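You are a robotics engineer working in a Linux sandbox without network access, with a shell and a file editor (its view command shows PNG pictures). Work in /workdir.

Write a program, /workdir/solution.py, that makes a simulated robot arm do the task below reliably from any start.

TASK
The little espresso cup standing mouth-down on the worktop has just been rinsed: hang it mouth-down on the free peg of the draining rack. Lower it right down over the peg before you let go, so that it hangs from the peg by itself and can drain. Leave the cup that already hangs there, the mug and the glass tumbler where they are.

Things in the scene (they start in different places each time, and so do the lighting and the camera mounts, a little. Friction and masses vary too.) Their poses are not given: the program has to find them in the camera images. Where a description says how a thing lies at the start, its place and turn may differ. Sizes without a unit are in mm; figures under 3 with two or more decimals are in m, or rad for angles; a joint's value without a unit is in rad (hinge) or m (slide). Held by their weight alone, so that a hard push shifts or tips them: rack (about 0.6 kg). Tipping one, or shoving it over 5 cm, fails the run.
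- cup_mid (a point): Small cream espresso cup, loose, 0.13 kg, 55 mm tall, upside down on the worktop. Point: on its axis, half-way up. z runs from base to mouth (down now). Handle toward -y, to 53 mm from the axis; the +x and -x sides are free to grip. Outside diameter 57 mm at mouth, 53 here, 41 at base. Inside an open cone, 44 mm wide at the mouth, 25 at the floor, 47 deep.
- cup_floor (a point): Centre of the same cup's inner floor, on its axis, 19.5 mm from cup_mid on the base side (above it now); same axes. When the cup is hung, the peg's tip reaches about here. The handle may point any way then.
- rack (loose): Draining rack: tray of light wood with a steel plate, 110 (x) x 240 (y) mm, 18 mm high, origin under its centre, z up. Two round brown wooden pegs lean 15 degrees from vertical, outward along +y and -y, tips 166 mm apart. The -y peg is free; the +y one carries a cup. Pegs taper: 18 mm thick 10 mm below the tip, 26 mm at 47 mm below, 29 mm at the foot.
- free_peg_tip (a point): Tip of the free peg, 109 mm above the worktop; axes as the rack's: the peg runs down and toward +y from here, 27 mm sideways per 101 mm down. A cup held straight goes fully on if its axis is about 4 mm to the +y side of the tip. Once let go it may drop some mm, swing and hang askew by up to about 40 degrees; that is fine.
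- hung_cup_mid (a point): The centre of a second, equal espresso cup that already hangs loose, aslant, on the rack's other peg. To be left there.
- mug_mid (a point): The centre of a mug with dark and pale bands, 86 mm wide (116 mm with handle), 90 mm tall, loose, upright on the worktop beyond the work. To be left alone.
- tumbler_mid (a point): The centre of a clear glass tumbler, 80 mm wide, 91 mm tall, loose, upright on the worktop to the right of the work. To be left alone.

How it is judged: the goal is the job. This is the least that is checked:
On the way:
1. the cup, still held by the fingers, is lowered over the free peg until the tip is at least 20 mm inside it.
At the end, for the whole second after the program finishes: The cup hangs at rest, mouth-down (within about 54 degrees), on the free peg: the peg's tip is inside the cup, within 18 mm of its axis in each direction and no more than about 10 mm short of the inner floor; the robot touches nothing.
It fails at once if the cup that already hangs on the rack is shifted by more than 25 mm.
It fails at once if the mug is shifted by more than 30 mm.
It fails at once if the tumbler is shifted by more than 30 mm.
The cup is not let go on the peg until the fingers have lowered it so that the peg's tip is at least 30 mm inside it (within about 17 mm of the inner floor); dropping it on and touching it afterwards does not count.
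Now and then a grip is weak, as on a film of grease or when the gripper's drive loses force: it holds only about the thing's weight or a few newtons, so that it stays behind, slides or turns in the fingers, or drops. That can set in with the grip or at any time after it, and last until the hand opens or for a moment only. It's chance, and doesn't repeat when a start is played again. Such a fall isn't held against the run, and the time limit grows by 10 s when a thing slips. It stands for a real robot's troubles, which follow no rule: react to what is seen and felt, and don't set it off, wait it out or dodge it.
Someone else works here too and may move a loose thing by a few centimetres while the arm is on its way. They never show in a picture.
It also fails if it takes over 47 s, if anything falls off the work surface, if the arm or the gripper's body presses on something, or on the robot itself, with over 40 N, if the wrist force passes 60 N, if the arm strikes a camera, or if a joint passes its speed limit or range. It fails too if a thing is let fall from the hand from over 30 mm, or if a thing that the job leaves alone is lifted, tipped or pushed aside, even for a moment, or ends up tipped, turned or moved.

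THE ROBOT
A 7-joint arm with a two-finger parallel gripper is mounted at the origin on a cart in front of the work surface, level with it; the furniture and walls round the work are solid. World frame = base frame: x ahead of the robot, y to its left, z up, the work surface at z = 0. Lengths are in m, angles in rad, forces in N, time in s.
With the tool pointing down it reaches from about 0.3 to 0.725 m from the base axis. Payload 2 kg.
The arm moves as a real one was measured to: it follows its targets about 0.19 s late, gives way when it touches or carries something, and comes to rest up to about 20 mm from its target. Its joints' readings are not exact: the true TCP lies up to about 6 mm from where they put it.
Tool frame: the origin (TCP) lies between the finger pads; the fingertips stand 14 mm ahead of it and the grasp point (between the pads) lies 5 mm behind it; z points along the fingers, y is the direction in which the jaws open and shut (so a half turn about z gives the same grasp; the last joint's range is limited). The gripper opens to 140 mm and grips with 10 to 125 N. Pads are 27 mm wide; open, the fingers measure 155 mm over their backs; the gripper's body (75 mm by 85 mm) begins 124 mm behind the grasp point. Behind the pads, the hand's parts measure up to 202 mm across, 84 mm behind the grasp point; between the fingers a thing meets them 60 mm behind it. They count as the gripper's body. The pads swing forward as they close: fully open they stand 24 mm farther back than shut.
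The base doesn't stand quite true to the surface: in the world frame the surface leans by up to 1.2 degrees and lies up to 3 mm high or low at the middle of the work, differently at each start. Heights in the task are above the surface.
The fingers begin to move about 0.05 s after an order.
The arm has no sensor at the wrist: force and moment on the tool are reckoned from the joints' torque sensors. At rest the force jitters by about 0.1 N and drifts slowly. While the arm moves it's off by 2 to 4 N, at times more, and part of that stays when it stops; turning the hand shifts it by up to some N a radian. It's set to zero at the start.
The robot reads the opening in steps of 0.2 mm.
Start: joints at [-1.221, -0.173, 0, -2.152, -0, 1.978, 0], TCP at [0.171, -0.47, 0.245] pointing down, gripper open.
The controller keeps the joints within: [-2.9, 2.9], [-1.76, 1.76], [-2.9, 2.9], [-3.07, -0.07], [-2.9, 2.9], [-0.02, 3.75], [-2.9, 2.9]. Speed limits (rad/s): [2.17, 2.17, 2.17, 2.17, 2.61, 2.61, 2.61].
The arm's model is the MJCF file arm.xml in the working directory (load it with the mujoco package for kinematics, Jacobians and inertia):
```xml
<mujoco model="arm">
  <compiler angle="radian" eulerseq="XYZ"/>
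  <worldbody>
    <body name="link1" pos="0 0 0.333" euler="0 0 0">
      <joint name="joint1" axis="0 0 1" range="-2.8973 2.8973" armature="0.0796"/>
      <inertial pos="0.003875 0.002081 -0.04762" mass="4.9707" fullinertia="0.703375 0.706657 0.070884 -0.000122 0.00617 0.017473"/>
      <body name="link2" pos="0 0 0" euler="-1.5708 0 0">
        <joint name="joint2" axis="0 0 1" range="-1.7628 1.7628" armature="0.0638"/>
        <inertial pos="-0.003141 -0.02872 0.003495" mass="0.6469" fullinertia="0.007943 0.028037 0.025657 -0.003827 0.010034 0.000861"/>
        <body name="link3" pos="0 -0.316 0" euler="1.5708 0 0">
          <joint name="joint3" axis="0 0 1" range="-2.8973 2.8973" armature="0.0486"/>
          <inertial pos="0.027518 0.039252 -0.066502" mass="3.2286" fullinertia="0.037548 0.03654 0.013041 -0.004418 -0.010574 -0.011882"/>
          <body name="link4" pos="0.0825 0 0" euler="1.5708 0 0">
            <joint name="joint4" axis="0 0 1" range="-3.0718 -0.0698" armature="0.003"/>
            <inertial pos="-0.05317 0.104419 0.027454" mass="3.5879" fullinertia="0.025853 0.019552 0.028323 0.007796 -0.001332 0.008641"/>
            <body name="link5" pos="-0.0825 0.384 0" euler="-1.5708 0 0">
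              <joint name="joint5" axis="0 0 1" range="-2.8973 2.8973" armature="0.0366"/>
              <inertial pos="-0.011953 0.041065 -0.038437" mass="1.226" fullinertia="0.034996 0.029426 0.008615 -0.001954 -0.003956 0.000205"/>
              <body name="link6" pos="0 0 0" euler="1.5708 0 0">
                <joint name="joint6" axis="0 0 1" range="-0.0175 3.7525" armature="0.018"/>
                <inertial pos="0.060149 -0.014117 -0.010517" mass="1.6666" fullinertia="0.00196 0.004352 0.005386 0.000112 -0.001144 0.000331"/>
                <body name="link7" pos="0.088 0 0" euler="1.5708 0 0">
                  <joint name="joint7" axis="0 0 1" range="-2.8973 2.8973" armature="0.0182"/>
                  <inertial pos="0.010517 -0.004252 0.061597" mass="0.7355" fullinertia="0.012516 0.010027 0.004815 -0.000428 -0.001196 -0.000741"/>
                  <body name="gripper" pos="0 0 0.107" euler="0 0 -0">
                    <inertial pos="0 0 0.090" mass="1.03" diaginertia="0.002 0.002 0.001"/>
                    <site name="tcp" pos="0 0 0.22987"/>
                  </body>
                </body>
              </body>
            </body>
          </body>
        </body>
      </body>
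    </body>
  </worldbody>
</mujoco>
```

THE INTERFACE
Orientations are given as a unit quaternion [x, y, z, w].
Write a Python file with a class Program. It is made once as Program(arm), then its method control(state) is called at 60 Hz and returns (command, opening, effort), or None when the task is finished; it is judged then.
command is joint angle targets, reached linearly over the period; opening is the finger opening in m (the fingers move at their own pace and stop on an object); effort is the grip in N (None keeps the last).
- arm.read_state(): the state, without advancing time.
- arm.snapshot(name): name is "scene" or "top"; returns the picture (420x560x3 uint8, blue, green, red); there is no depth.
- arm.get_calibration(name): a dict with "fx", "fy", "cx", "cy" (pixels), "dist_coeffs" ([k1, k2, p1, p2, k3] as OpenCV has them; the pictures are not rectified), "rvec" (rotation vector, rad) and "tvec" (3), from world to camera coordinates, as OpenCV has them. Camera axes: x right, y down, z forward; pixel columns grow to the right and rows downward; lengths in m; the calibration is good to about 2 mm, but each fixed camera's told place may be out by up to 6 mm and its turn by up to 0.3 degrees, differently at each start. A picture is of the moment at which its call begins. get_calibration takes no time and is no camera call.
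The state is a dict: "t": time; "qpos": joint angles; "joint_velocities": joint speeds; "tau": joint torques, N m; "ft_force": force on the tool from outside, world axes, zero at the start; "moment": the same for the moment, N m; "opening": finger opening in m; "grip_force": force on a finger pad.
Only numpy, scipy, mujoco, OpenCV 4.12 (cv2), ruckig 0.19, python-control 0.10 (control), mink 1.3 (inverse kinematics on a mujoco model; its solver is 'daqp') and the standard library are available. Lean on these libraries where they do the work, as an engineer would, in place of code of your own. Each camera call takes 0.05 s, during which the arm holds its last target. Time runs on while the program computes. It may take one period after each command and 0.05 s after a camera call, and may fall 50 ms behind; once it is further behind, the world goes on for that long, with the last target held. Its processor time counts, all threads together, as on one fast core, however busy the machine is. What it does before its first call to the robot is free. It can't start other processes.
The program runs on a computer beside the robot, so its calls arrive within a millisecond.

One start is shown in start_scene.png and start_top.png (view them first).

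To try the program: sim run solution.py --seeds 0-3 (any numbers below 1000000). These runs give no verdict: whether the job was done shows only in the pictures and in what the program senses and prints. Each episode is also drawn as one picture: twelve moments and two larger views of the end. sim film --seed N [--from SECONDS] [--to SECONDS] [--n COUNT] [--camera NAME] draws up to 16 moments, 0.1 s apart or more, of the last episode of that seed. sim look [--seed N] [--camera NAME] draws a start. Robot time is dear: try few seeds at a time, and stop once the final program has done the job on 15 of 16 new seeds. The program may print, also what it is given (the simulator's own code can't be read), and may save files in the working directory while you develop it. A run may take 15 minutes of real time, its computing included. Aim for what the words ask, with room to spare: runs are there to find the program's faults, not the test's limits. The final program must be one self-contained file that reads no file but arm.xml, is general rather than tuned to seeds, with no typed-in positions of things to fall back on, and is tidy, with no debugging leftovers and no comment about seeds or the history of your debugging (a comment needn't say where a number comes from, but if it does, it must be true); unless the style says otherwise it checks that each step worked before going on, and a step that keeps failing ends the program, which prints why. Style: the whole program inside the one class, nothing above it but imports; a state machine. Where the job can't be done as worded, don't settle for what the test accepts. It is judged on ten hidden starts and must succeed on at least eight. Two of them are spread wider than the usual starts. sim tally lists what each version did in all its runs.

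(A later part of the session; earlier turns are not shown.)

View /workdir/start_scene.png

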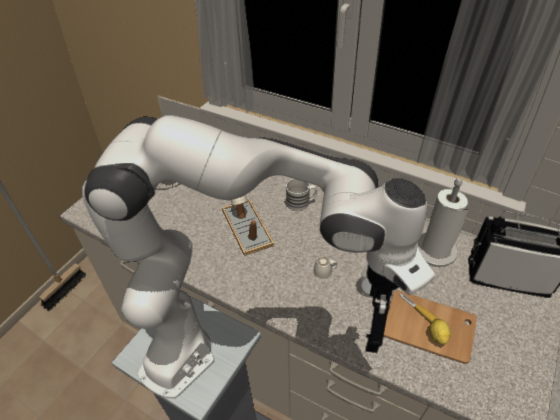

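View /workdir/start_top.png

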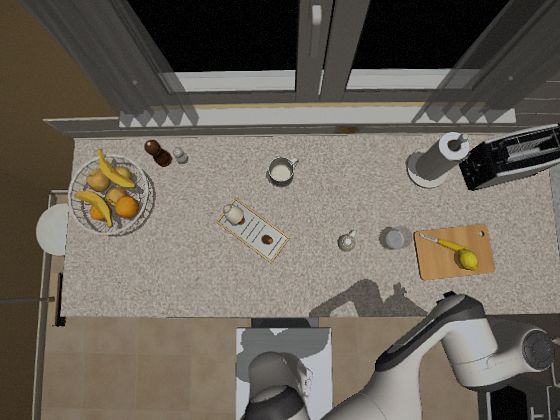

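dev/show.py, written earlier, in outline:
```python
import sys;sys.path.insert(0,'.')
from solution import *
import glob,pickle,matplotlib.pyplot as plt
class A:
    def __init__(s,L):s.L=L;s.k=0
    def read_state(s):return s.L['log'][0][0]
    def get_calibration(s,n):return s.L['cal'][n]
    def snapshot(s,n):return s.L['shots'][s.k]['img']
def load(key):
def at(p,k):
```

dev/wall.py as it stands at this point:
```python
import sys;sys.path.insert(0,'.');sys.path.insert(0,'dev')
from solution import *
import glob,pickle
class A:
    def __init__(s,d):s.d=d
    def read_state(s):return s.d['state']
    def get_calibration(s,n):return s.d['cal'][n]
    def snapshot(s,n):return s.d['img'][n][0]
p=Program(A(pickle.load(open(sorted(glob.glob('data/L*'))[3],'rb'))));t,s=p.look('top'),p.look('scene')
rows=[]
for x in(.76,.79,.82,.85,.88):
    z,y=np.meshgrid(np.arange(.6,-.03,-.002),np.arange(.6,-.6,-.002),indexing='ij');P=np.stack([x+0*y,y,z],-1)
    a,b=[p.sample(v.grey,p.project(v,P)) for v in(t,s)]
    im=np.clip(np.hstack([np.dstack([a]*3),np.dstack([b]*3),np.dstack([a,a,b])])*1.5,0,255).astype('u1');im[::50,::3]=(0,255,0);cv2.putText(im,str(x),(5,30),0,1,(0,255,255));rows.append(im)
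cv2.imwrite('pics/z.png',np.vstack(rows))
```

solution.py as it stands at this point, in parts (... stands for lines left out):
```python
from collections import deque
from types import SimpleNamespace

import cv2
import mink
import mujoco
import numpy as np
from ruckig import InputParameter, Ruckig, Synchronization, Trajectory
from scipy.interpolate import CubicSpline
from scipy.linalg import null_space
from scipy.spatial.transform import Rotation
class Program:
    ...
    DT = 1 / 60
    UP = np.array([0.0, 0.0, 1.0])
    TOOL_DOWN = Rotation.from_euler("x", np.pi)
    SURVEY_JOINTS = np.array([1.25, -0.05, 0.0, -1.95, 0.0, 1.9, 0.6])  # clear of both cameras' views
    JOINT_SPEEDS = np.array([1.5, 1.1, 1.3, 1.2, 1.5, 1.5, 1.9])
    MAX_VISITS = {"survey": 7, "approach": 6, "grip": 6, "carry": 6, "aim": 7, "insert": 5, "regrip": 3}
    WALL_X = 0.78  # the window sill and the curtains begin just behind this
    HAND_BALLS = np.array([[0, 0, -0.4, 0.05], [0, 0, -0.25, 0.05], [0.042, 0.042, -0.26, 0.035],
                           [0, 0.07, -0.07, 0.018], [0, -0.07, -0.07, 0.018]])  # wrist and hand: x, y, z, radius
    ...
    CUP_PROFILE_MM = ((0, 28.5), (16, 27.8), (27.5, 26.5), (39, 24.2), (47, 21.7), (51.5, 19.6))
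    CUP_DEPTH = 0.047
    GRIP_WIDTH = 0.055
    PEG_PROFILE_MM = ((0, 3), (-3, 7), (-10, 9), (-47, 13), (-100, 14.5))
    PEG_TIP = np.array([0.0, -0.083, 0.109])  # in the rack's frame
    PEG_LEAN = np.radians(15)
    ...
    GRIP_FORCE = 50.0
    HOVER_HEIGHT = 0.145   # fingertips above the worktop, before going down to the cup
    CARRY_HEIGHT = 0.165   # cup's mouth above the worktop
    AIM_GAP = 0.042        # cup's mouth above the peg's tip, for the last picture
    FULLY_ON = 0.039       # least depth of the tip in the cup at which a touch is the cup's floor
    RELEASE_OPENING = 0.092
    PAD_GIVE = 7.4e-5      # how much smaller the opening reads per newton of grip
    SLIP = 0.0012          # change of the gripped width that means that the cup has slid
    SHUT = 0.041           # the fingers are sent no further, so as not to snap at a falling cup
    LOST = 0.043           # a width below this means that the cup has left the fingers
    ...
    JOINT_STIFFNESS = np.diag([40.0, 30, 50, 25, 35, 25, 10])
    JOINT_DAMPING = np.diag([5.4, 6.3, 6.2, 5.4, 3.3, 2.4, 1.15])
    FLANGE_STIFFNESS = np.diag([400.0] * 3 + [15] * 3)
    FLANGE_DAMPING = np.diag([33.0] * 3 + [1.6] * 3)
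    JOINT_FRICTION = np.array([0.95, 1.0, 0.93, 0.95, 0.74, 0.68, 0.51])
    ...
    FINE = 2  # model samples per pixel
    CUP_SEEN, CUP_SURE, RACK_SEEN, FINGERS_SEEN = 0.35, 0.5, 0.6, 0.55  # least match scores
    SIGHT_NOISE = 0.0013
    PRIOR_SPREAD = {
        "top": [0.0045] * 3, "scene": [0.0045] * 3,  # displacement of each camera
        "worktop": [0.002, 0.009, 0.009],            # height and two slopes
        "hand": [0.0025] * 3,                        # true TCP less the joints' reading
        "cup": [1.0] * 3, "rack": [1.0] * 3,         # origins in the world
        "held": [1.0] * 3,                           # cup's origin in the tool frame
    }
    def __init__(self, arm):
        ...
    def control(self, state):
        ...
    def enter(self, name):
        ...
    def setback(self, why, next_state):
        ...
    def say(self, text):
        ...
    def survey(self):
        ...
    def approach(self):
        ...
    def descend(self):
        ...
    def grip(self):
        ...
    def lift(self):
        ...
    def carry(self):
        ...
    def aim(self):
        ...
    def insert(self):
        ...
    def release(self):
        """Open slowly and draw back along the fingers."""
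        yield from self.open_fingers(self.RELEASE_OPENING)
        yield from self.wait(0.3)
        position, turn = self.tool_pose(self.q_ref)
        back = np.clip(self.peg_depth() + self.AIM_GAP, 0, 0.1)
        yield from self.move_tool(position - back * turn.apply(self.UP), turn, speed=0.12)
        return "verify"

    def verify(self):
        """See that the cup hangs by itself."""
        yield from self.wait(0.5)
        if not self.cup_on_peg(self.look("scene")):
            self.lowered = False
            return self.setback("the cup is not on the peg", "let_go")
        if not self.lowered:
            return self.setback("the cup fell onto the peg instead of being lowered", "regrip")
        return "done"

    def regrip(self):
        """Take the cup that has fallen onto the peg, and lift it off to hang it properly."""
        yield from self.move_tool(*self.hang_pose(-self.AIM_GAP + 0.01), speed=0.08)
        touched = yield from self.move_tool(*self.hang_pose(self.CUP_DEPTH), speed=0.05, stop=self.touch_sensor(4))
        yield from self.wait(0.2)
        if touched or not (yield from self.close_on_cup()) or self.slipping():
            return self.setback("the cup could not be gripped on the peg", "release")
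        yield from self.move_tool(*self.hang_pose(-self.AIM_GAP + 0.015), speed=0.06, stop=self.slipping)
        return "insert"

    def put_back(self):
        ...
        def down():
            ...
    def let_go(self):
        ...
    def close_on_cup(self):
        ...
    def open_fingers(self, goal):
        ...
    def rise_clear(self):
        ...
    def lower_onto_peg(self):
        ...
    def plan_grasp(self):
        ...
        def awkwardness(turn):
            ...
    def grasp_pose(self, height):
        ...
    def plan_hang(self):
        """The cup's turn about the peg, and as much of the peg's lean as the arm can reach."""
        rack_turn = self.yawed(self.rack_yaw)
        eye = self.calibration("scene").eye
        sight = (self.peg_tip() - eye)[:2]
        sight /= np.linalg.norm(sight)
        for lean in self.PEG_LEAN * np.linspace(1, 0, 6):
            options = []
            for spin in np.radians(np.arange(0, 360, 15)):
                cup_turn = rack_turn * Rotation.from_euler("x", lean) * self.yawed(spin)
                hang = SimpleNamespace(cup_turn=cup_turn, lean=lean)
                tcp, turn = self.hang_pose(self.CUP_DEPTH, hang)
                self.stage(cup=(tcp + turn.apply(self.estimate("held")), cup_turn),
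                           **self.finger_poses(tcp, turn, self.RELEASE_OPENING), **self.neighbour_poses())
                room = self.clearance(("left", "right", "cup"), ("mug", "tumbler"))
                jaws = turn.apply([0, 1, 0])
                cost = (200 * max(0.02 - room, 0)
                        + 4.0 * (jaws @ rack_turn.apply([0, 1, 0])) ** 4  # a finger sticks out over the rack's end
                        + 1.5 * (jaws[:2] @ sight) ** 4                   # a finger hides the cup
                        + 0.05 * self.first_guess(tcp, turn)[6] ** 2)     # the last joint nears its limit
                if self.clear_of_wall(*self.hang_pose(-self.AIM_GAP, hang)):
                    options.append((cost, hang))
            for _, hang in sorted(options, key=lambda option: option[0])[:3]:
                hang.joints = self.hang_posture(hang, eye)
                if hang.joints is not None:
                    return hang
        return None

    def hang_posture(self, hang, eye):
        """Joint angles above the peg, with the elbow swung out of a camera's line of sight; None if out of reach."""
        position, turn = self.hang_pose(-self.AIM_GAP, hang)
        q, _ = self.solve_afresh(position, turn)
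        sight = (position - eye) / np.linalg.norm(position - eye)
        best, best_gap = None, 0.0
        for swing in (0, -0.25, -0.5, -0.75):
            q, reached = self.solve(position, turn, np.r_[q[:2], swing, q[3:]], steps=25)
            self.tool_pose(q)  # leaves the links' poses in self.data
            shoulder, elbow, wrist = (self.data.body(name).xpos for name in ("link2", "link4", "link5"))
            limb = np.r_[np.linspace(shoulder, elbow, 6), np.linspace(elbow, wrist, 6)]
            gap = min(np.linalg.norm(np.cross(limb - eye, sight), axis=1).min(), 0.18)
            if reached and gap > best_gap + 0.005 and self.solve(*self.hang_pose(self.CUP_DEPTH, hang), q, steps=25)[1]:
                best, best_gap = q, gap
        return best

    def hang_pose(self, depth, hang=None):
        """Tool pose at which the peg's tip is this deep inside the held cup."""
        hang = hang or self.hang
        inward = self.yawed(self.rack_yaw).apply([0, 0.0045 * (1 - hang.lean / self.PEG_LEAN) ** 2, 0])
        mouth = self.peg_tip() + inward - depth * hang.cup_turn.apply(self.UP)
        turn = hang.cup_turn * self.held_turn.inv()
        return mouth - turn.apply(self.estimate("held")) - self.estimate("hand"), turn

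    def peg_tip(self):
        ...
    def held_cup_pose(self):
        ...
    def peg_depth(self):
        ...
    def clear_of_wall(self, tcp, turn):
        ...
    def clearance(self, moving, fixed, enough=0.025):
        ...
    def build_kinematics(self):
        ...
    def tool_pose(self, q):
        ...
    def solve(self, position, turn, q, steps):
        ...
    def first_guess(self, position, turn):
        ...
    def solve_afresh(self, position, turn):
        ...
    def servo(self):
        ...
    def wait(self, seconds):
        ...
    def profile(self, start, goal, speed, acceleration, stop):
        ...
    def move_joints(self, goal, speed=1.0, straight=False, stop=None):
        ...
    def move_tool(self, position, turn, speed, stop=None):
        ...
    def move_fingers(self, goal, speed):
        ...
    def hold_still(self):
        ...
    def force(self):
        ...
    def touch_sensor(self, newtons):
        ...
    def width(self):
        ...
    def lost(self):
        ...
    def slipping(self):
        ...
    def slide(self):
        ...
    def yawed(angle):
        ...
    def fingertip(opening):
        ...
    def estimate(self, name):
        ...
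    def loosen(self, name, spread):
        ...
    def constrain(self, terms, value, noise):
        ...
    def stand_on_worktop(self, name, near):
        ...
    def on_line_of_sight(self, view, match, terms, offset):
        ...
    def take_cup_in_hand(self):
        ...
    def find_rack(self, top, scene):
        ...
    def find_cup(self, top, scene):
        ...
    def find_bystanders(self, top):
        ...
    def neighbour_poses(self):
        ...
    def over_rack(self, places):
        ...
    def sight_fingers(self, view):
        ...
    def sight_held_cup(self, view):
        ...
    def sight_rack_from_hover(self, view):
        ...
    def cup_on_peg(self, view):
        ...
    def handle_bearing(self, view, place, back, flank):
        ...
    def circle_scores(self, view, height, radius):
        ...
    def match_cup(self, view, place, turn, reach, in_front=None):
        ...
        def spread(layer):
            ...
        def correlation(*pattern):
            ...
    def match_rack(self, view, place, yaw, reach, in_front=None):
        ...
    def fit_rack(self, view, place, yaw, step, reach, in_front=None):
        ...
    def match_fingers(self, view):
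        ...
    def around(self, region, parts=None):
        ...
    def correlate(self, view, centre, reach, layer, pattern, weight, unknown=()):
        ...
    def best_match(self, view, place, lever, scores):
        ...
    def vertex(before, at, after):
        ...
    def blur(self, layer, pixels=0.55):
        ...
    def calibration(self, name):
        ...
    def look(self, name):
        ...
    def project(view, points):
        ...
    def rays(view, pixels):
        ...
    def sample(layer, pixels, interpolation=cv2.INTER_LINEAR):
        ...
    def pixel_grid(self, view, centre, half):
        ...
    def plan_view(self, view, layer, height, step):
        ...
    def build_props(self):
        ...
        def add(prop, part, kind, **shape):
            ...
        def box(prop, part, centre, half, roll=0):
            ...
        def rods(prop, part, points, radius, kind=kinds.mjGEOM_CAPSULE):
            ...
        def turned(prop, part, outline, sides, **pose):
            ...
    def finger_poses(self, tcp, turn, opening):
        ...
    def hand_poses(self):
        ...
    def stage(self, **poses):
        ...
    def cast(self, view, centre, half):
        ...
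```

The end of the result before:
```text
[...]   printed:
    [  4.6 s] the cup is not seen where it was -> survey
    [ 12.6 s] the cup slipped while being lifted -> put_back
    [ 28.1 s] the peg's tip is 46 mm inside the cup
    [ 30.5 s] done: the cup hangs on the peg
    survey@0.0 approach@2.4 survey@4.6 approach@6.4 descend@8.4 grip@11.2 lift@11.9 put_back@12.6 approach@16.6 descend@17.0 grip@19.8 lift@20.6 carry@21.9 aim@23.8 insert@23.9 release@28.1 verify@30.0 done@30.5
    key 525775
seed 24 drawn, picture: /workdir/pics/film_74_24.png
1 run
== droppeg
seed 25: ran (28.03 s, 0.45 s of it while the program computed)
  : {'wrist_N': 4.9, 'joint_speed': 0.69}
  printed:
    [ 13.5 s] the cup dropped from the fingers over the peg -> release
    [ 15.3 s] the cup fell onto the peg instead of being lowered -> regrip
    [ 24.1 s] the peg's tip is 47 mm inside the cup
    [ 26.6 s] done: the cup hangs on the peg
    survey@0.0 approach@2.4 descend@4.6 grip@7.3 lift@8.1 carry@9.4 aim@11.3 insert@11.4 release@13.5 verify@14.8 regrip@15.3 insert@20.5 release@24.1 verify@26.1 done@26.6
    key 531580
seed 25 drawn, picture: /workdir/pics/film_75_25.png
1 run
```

```bash
cd /workdir; sim run solution.py --seeds 1000-1007 | sed 's/peaks (forces smoothed over 0.04 s; joint_speed as a share of its limit)//' | tee dev/final.log
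cat > dev/ends.py <<'E'
import cv2,glob,sys,numpy as np
T=[]
for s in sys.argv[1:]:
    im=cv2.imread(sorted(glob.glob(f'pics/film_*_{s}.png'))[-1]);t=np.hstack([im[800:980,150:450],im[810:990,750:1050]]);t=cv2.resize(t,None,fx=1.6,fy=1.6,interpolation=cv2.INTER_CUBIC);cv2.putText(t,s,(5,20),0,.7,(0,255,255),2);T.append(t)
cv2.imwrite('pics/z.png',np.vstack([np.hstack(T[i:i+2]) for i in range(0,len(T),2)]))
E
python dev/ends.py $(seq 1000 1007)
```

View /workdir/pics/z.png

```text
seed 1000: ran (24.57 s, 0.63 s of it while the program computed)
  : {'wrist_N': 4.79, 'joint_speed': 0.73}; upsets: ['cup was moved 30 mm at 3.8 s']
  printed:
    [  4.7 s] the cup is not seen where it was -> survey
    [ 20.6 s] the peg's tip is 49 mm inside the cup
    [ 23.1 s] done: the cup hangs on the peg
seed 1001: ran (23.84 s, 0.62 s of it while the program computed)
  : {'wrist_N': 4.22, 'joint_speed': 0.69}; upsets: ['cup was moved 31 mm at 4.1 s']
  printed:
    [  4.7 s] the cup is not seen where it was -> survey
    [ 19.9 s] the peg's tip is 45 mm inside the cup
    [ 22.4 s] done: the cup hangs on the peg
seed 1002: ran (19.43 s, 0.38 s of it while the program computed)
  : {'wrist_N': 5.92, 'joint_speed': 0.69}
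  printed:
    [ 15.5 s] the peg's tip is 50 mm inside the cup
    [ 18.0 s] done: the cup hangs on the peg
seed 1003: ran (23.0 s, 0.58 s of it while the program computed)
  : {'wrist_N': 4.21, 'joint_speed': 0.69}; upsets: ['cup was moved 34 mm at 3.8 s']
  printed:
    [  4.5 s] the cup is not seen where it was -> survey
    [ 19.1 s] the peg's tip is 46 mm inside the cup
    [ 21.6 s] done: the cup hangs on the peg
seed 1004: ran (24.26 s, 0.69 s of it while the program computed)
  : {'wrist_N': 5.23, 'joint_speed': 0.69}; upsets: ['cup was moved 32 mm at 4.0 s']
  printed:
    [  4.8 s] the cup is not seen where it was -> survey
    [ 20.3 s] the peg's tip is 47 mm inside the cup
    [ 22.8 s] done: the cup hangs on the peg
seed 1005: ran (19.69 s, 0.39 s of it while the program computed)
  : {'wrist_N': 4.38, 'joint_speed': 0.69}
  printed:
    [ 15.8 s] the peg's tip is 47 mm inside the cup
    [ 18.2 s] done: the cup hangs on the peg
seed 1006: ran (25.13 s, 0.65 s of it while the program computed)
  : {'wrist_N': 5.81, 'joint_speed': 0.71}; upsets: ['cup was moved 27 mm at 4.1 s']
  printed:
    [  4.8 s] the cup is not seen where it was -> survey
    [ 16.6 s] the held cup is hidden; its grip has stayed firm, so going on by touch
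    [ 21.1 s] the peg's tip is 50 mm inside the cup
    [ 23.7 s] done: the cup hangs on the peg
seed 1007: ran (35.45 s, 0.92 s of it while the program computed)
  : {'wrist_N': 5.99, 'joint_speed': 0.69}; upsets: ['cup was moved 19 mm at 3.9 s']
  printed:
    [  4.6 s] the cup is not seen where it was -> survey
    [ 12.9 s] the cup slipped while being lifted -> put_back
    [ 13.2 s] the cup is out of the fingers -> let_go
    [ 22.0 s] the grip is weak -> grip
    [ 23.2 s] the grip is weak -> grip
    [ 27.1 s] the held cup is hidden; its grip has stayed firm, so going on by touch
    [ 31.5 s] the peg's tip is 49 mm inside the cup
    [ 34.0 s] done: the cup hangs on the peg
seed 1000 drawn, picture: /workdir/pics/film_83_1000.png
seed 1001 drawn, picture: /workdir/pics/film_83_1001.png
seed 1002 drawn, picture: /workdir/pics/film_83_1002.png
seed 1003 drawn, picture: /workdir/pics/film_83_1003.png
seed 1004 drawn, picture: /workdir/pics/film_83_1004.png
seed 1005 drawn, picture: /workdir/pics/film_83_1005.png
seed 1006 drawn, picture: /workdir/pics/film_83_1006.png
seed 1007 drawn, picture: /workdir/pics/film_83_1007.png
8 run
```

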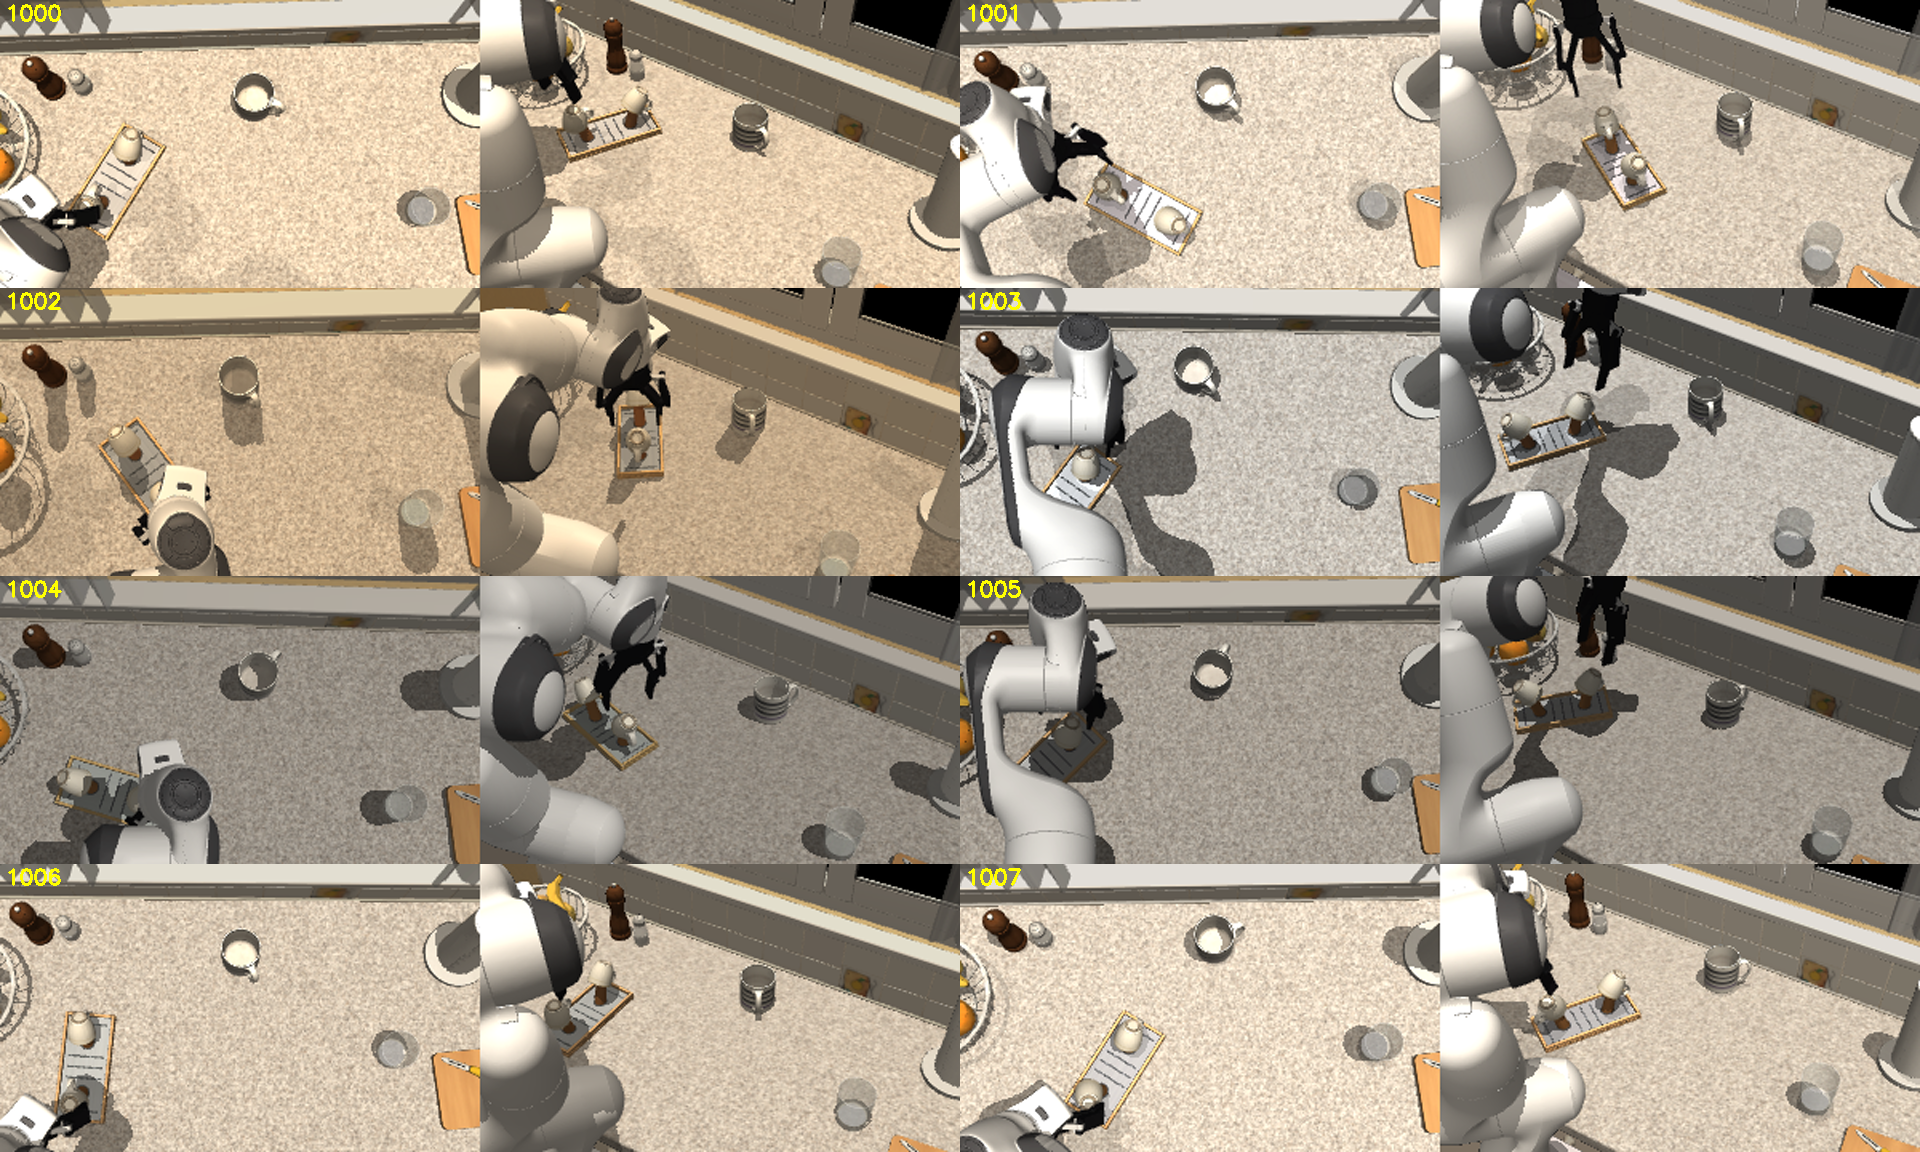

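```bash
cd /workdir; python - <<'E'
s=open('solution.py').read()
def between(a,b,new):
    global s
    i=s.index(a);j=s.index(b,i);s=s[:i]+new+s[j:]
def rep(a,b):
    global s
    assert s.count(a)==1,(a,s.count(a));s=s.replace(a,b)
between("        q, _ = self.solve_afresh(position, turn)","    def hang_pose",'''        unswung, _ = self.solve_afresh(position, turn)
        best, best_gap = None, -np.inf
        for swing in (0, -0.25, 0.25, -0.5, 0.5, -0.75, 0.75):
            start = unswung + swing * np.array([-np.cos(unswung[1]), 0, 1, 0, 0, 0, 0])
            q, reached = self.solve(position, turn, start, steps=25)
            gap = min(self.gap_to_sight_line(q, eye, position), 0.12)
            if reached and gap > best_gap + 0.005 and self.solve(*self.hang_pose(self.CUP_DEPTH, hang), q, steps=25)[1]:
                best, best_gap = q, gap
        return best

    def gap_to_sight_line(self, q, eye, point):
        """Least distance of a line of sight from the centre lines of upper arm, elbow joint and forearm."""
        self.tool_pose(q)  # leaves the links' poses in self.data
        shoulder, upper, elbow, wrist = (self.data.body(f"link{n}").xpos for n in (2, 3, 4, 5))
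        hinge = 0.055 * self.data.body("link4").xmat[2::3]
        limb = np.r_[np.linspace(shoulder, upper, 6), np.linspace(elbow - hinge, elbow + hinge, 3),
                     np.linspace(elbow, wrist, 6)]
        return np.linalg.norm(np.cross(limb - eye, point - eye), axis=1).min() / np.linalg.norm(point - eye)

''')
between("        if not self.cup_on_peg(self.look(\"scene\")):\n            self.lowered","        if not self.lowered:",'''        if not self.cup_on_peg(self.look("scene")):
            yield from self.move_joints(self.SURVEY_JOINTS)  # the arm may be hiding it
            if not self.cup_on_peg(self.look("scene")):
                self.lowered = False
                return self.setback("the cup is not on the peg", "survey")
''')
rep('''        yield from self.move_tool(*self.hang_pose(-self.AIM_GAP + 0.01), speed=0.08)
''','''        yield from self.move_joints(self.hang.joints)
        yield from self.move_tool(*self.hang_pose(-self.AIM_GAP + 0.01), speed=0.08)
''')
rep('''        back = np.clip(self.peg_depth() + self.AIM_GAP, 0, 0.1)
''','''        back = max(self.peg_depth() + self.AIM_GAP, 0)
''')
open('solution.py','w').write(s)
E
cat > dev/t15.py <<'E'
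import sys;sys.path.insert(0,'dev')
from show import *
p,L=load('541100');s,v=at(p,[k for k,s in enumerate(L['shots']) if s['state']=='aim'][0]);eye=p.calibration('top').eye
p.bystanders=dict(mug=(np.array([.74,-.5,0])-eye,p.yawed(0)),tumbler=(np.array([.4,-.5,0])-eye,p.yawed(0)))
import time
for tip in((.36,.1),(.37,.2),(.38,.28),(.40,.33),(.45,.36),(.5,.38),(.6,.3),(.67,.28)):
  for yaw in(-2.0,-1.57,2.6):
    p.rack_yaw=yaw;p.mean[p.block['rack']]=np.r_[tip,.109]-p.yawed(yaw).apply(p.PEG_TIP);t=time.time();h=p.plan_hang();t=time.time()-t;pos,turn=p.hang_pose(-.042,h)
    print(tip,yaw,np.degrees(h.lean).round(),h.joints.round(1),round(p.gap_to_sight_line(h.joints,v.eye,pos),3),round(p.gap_to_sight_line(p.solve_afresh(pos,turn)[0],v.eye,pos),3),round(p.gap_to_sight_line(h.joints,v.eye,p.peg_tip()),3),round(t,2))
E
OMP_NUM_THREADS=1 python dev/t15.py;OMP_NUM_THREADS=1 python dev/mc.py
```

```text
(0.36, 0.1) -2.0 15.0 [ 0.4 -0.8  0.  -2.9 -0.3  2.3  0.5] 0.154 0.154 0.159 0.05
(0.36, 0.1) -1.57 15.0 [ 1.1 -1.1 -0.7 -2.9 -0.9  2.   0.7] 0.03 0.138 0.033 0.08
(0.36, 0.1) 2.6 15.0 [ 0.4 -0.2  0.  -2.4 -0.2  1.9 -0.3] 0.141 0.141 0.164 0.05
(0.37, 0.2) -2.0 15.0 [ 0.4 -0.5  0.3 -2.7 -0.1  2.3  0.6] 0.117 0.074 0.129 0.06
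(0.37, 0.2) -1.57 15.0 [ 0.4 -0.6  0.3 -2.8  0.   2.4  0.3] 0.137 0.089 0.142 0.06
(0.37, 0.2) 2.6 15.0 [ 0.6 -0.1  0.  -2.2 -0.1  1.9 -0.4] 0.117 0.117 0.127 0.06
(0.38, 0.28) -2.0 15.0 [ 0.  -0.4  0.8 -2.5  0.1  2.3  0.6] 0.138 0.061 0.155 0.06
(0.38, 0.28) -1.57 15.0 [ 0.3 -0.5  0.5 -2.6  0.1  2.4  0.4] 0.117 0.048 0.13 0.06
(0.38, 0.28) 2.6 15.0 [ 1.4  0.1 -0.7 -2.  -0.   1.8 -0.4] 0.112 0.093 0.108 0.06
(0.4, 0.33) -2.0 15.0 [ 0.1 -0.2  0.8 -2.4 -0.1  2.3  0.8] 0.097 0.07 0.12 0.05
(0.4, 0.33) -1.57 15.0 [ 0.  -0.3  0.8 -2.5  0.1  2.4  0.5] 0.114 0.053 0.13 0.06
(0.4, 0.33) 2.6 15.0 [ 1.4  0.3 -0.7 -1.8  0.1  1.8 -0.4] 0.123 0.08 0.116 0.06
(0.45, 0.36) -2.0 15.0 [ 0.8  0.   0.  -2.2 -0.3  2.2  0.9] 0.076 0.076 0.095 0.05
(0.45, 0.36) -1.57 15.0 [ 0.  -0.1  0.8 -2.3 -0.2  2.4  0.6] 0.082 0.065 0.103 0.06
(0.45, 0.36) 2.6 15.0 [ 1.3  0.5 -0.8 -1.5  0.2  1.7 -0.5] 0.13 0.083 0.14 0.06
(0.5, 0.38) -2.0 15.0 [ 1.5  0.2 -0.8 -2.  -0.1  2.2  0.7] 0.104 0.077 0.129 0.06
(0.5, 0.38) -1.57 15.0 [ 1.2  0.1 -0.5 -2.1 -0.2  2.4  0.6] 0.076 0.069 0.099 0.06
(0.5, 0.38) 2.6 15.0 [ 1.2  0.7 -0.8 -1.2  0.3  1.6 -0.5] 0.119 0.061 0.146 0.07
(0.6, 0.3) -2.0 15.0 [ 0.8  0.2 -0.3 -1.9 -0.2  2.3  0.6] 0.115 0.101 0.137 0.05
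(0.6, 0.3) -1.57 15.0 [ 1.   0.2 -0.5 -2.  -0.1  2.4  0.3] 0.121 0.098 0.138 0.06
(0.6, 0.3) 2.6 15.0 [ 0.9  0.9 -0.8 -0.9  0.4  1.5 -0.4] 0.128 0.065 0.147 0.07
(0.67, 0.28) -2.0 15.0 [ 0.7  0.4 -0.3 -1.7 -0.1  2.2  0.5] 0.131 0.108 0.148 0.06
(0.67, 0.28) -1.57 15.0 [ 0.7  0.3 -0.3 -1.8 -0.   2.4  0.2] 0.127 0.107 0.141 0.05
(0.67, 0.28) 2.6 9.0 [ 0.7  1.  -0.7 -0.7  0.5  1.4  2.4] 0.116 0.079 0.122 0.38
3.4 [-0.3 -0.3  0.  -2.4 -0.   2.1  0.8] [ 0.2  0.7  0.  -1.1  0.   1.8 -2.8] 6 [0.71 0.18 0.11]
3.4 [-0.3 -0.2 -0.  -2.3 -0.   2.1 -1. ] [ 0.7  0.9 -0.8 -0.9  0.5  1.5  2.5] 6 [0.65 0.25 0.11]
Counter({15: 280, 6: 18, 9: 16, 12: 12, 3: 8}) [0.0088 0.0133 0.0161 0.0239] [1.28 0.94 1.11 1.   0.85 0.82 1.62 3.43]
```

```bash
cd /workdir; python - <<'E'
s=open('solution.py').read()
def rep(a,b):
    global s
    assert s.count(a)==1,(a,s.count(a));s=s.replace(a,b)
rep("        for lean in self.PEG_LEAN * np.linspace(1, 0, 6):","        for least_gap, lean in product((0.06, 0.0), self.PEG_LEAN * np.linspace(1, 0, 6)):")
rep("from types import","from itertools import product\nfrom types import")
rep("self.hang_posture(hang, eye)","self.hang_posture(hang, eye, least_gap)")
rep("def hang_posture(self, hang, eye)","def hang_posture(self, hang, eye, least_gap)")
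rep("best, best_gap = None, -np.inf","best, best_gap = None, least_gap - 0.005")
rep("out of a camera's line of sight; None if out of reach.","out of a camera's line of sight, or None.")
rep("and as much of the peg's lean as the arm can reach.","and as much of the peg's lean as the arm can reach, in view if possible.")
open('solution.py','w').write(s)
E
OMP_NUM_THREADS=1 python dev/t15.py | head -3;OMP_NUM_THREADS=1 python dev/mc.py; awk 'length>120{print FNR": "length}' solution.py
sim run solution.py --seeds 1006,2000-2007 | sed 's/peaks (forces smoothed over 0.04 s; joint_speed as a share of its limit)//' | grep -v drawn| tee dev/final2.log; python dev/ends.py $(seq 2000 2007)
```

View /workdir/pics/z.png

```text
(0.36, 0.1) -2.0 15.0 [ 0.4 -0.8  0.  -2.9 -0.3  2.3  0.5] 0.154 0.154 0.159 0.05
(0.36, 0.1) -1.57 12.0 [ 0.3 -0.8  0.  -2.9 -0.1  2.3  0.1] 0.142 0.142 0.164 0.18
(0.36, 0.1) 2.6 15.0 [ 0.4 -0.2  0.  -2.4 -0.2  1.9 -0.3] 0.141 0.141 0.164 0.06
3.4 [-0.3 -0.3  0.  -2.4 -0.   2.1  0.8] [ 0.2  0.7  0.  -1.1  0.   1.8 -2.8] 6 [0.71 0.18 0.11]
3.4 [-0.3 -0.2 -0.  -2.3 -0.   2.1 -1. ] [ 0.7  0.9 -0.8 -0.9  0.5  1.5  2.5] 6 [0.65 0.25 0.11]
Counter({15: 279, 6: 18, 9: 16, 12: 13, 3: 8}) [0.0088 0.0133 0.0161 0.0239] [1.28 0.94 1.11 1.   0.85 0.82 1.62 3.43]
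seed 1006: ran (25.01 s, 0.61 s of it while the program computed)
  : {'wrist_N': 4.12, 'joint_speed': 0.71}; upsets: ['cup was moved 27 mm at 4.1 s']
  printed:
    [  4.8 s] the cup is not seen where it was -> survey
    [ 21.1 s] the peg's tip is 50 mm inside the cup
    [ 23.6 s] done: the cup hangs on the peg
seed 2000: ran (23.25 s, 0.48 s of it while the program computed)
  : {'wrist_N': 4.57, 'joint_speed': 0.69}; upsets: ['cup was moved 18 mm at 3.9 s']
  printed:
    [  4.6 s] the cup is not seen where it was -> survey
    [ 19.3 s] the peg's tip is 48 mm inside the cup
    [ 21.8 s] done: the cup hangs on the peg
seed 2001: ran (20.22 s, 0.28 s of it while the program computed)
  : {'wrist_N': 4.75, 'joint_speed': 0.69}
  printed:
    [ 16.2 s] the peg's tip is 51 mm inside the cup
    [ 18.8 s] done: the cup hangs on the peg
seed 2002: ran (20.17 s, 0.31 s of it while the program computed)
  : {'wrist_N': 5.07, 'joint_speed': 0.69}
  printed:
    [ 16.3 s] the peg's tip is 47 mm inside the cup
    [ 18.7 s] done: the cup hangs on the peg
seed 2003: ran (19.96 s, 0.23 s of it while the program computed)
  : {'wrist_N': 4.74, 'joint_speed': 0.69}
  printed:
    [ 16.0 s] the peg's tip is 49 mm inside the cup
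    [ 18.5 s] done: the cup hangs on the peg
seed 2004: ran (24.1 s, 0.78 s of it while the program computed)
  : {'wrist_N': 5.26, 'joint_speed': 0.69}; upsets: ['cup was moved 35 mm at 4.0 s']
  printed:
    [  4.8 s] the cup is not seen where it was -> survey
    [ 20.1 s] the peg's tip is 48 mm inside the cup
    [ 22.6 s] done: the cup hangs on the peg
seed 2005: ran (24.47 s, 0.58 s of it while the program computed)
  : {'wrist_N': 5.09, 'joint_speed': 0.69}; upsets: ['cup was moved 27 mm at 4.2 s']
  printed:
    [  4.8 s] the cup is not seen where it was -> survey
    [ 20.6 s] the peg's tip is 46 mm inside the cup
    [ 23.0 s] done: the cup hangs on the peg
seed 2006: ran (32.92 s, 0.97 s of it while the program computed)
  : {'wrist_N': 5.29, 'joint_speed': 0.69}; upsets: ['cup was moved 24 mm at 4.2 s']
  printed:
    [  4.8 s] the cup is not seen where it was -> survey
    [ 12.6 s] the cup slipped while being lifted -> put_back
    [ 13.0 s] the cup is out of the fingers -> let_go
    [ 29.0 s] the peg's tip is 50 mm inside the cup
    [ 31.5 s] done: the cup hangs on the peg
seed 2007: ran (23.81 s, 0.56 s of it while the program computed)
  : {'wrist_N': 4.88, 'joint_speed': 0.69}; upsets: ['cup was moved 34 mm at 4.1 s']
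  printed:
    [  4.7 s] the cup is not seen where it was -> survey
    [ 19.9 s] the peg's tip is 47 mm inside the cup
    [ 22.4 s] done: the cup hangs on the peg
9 run
```

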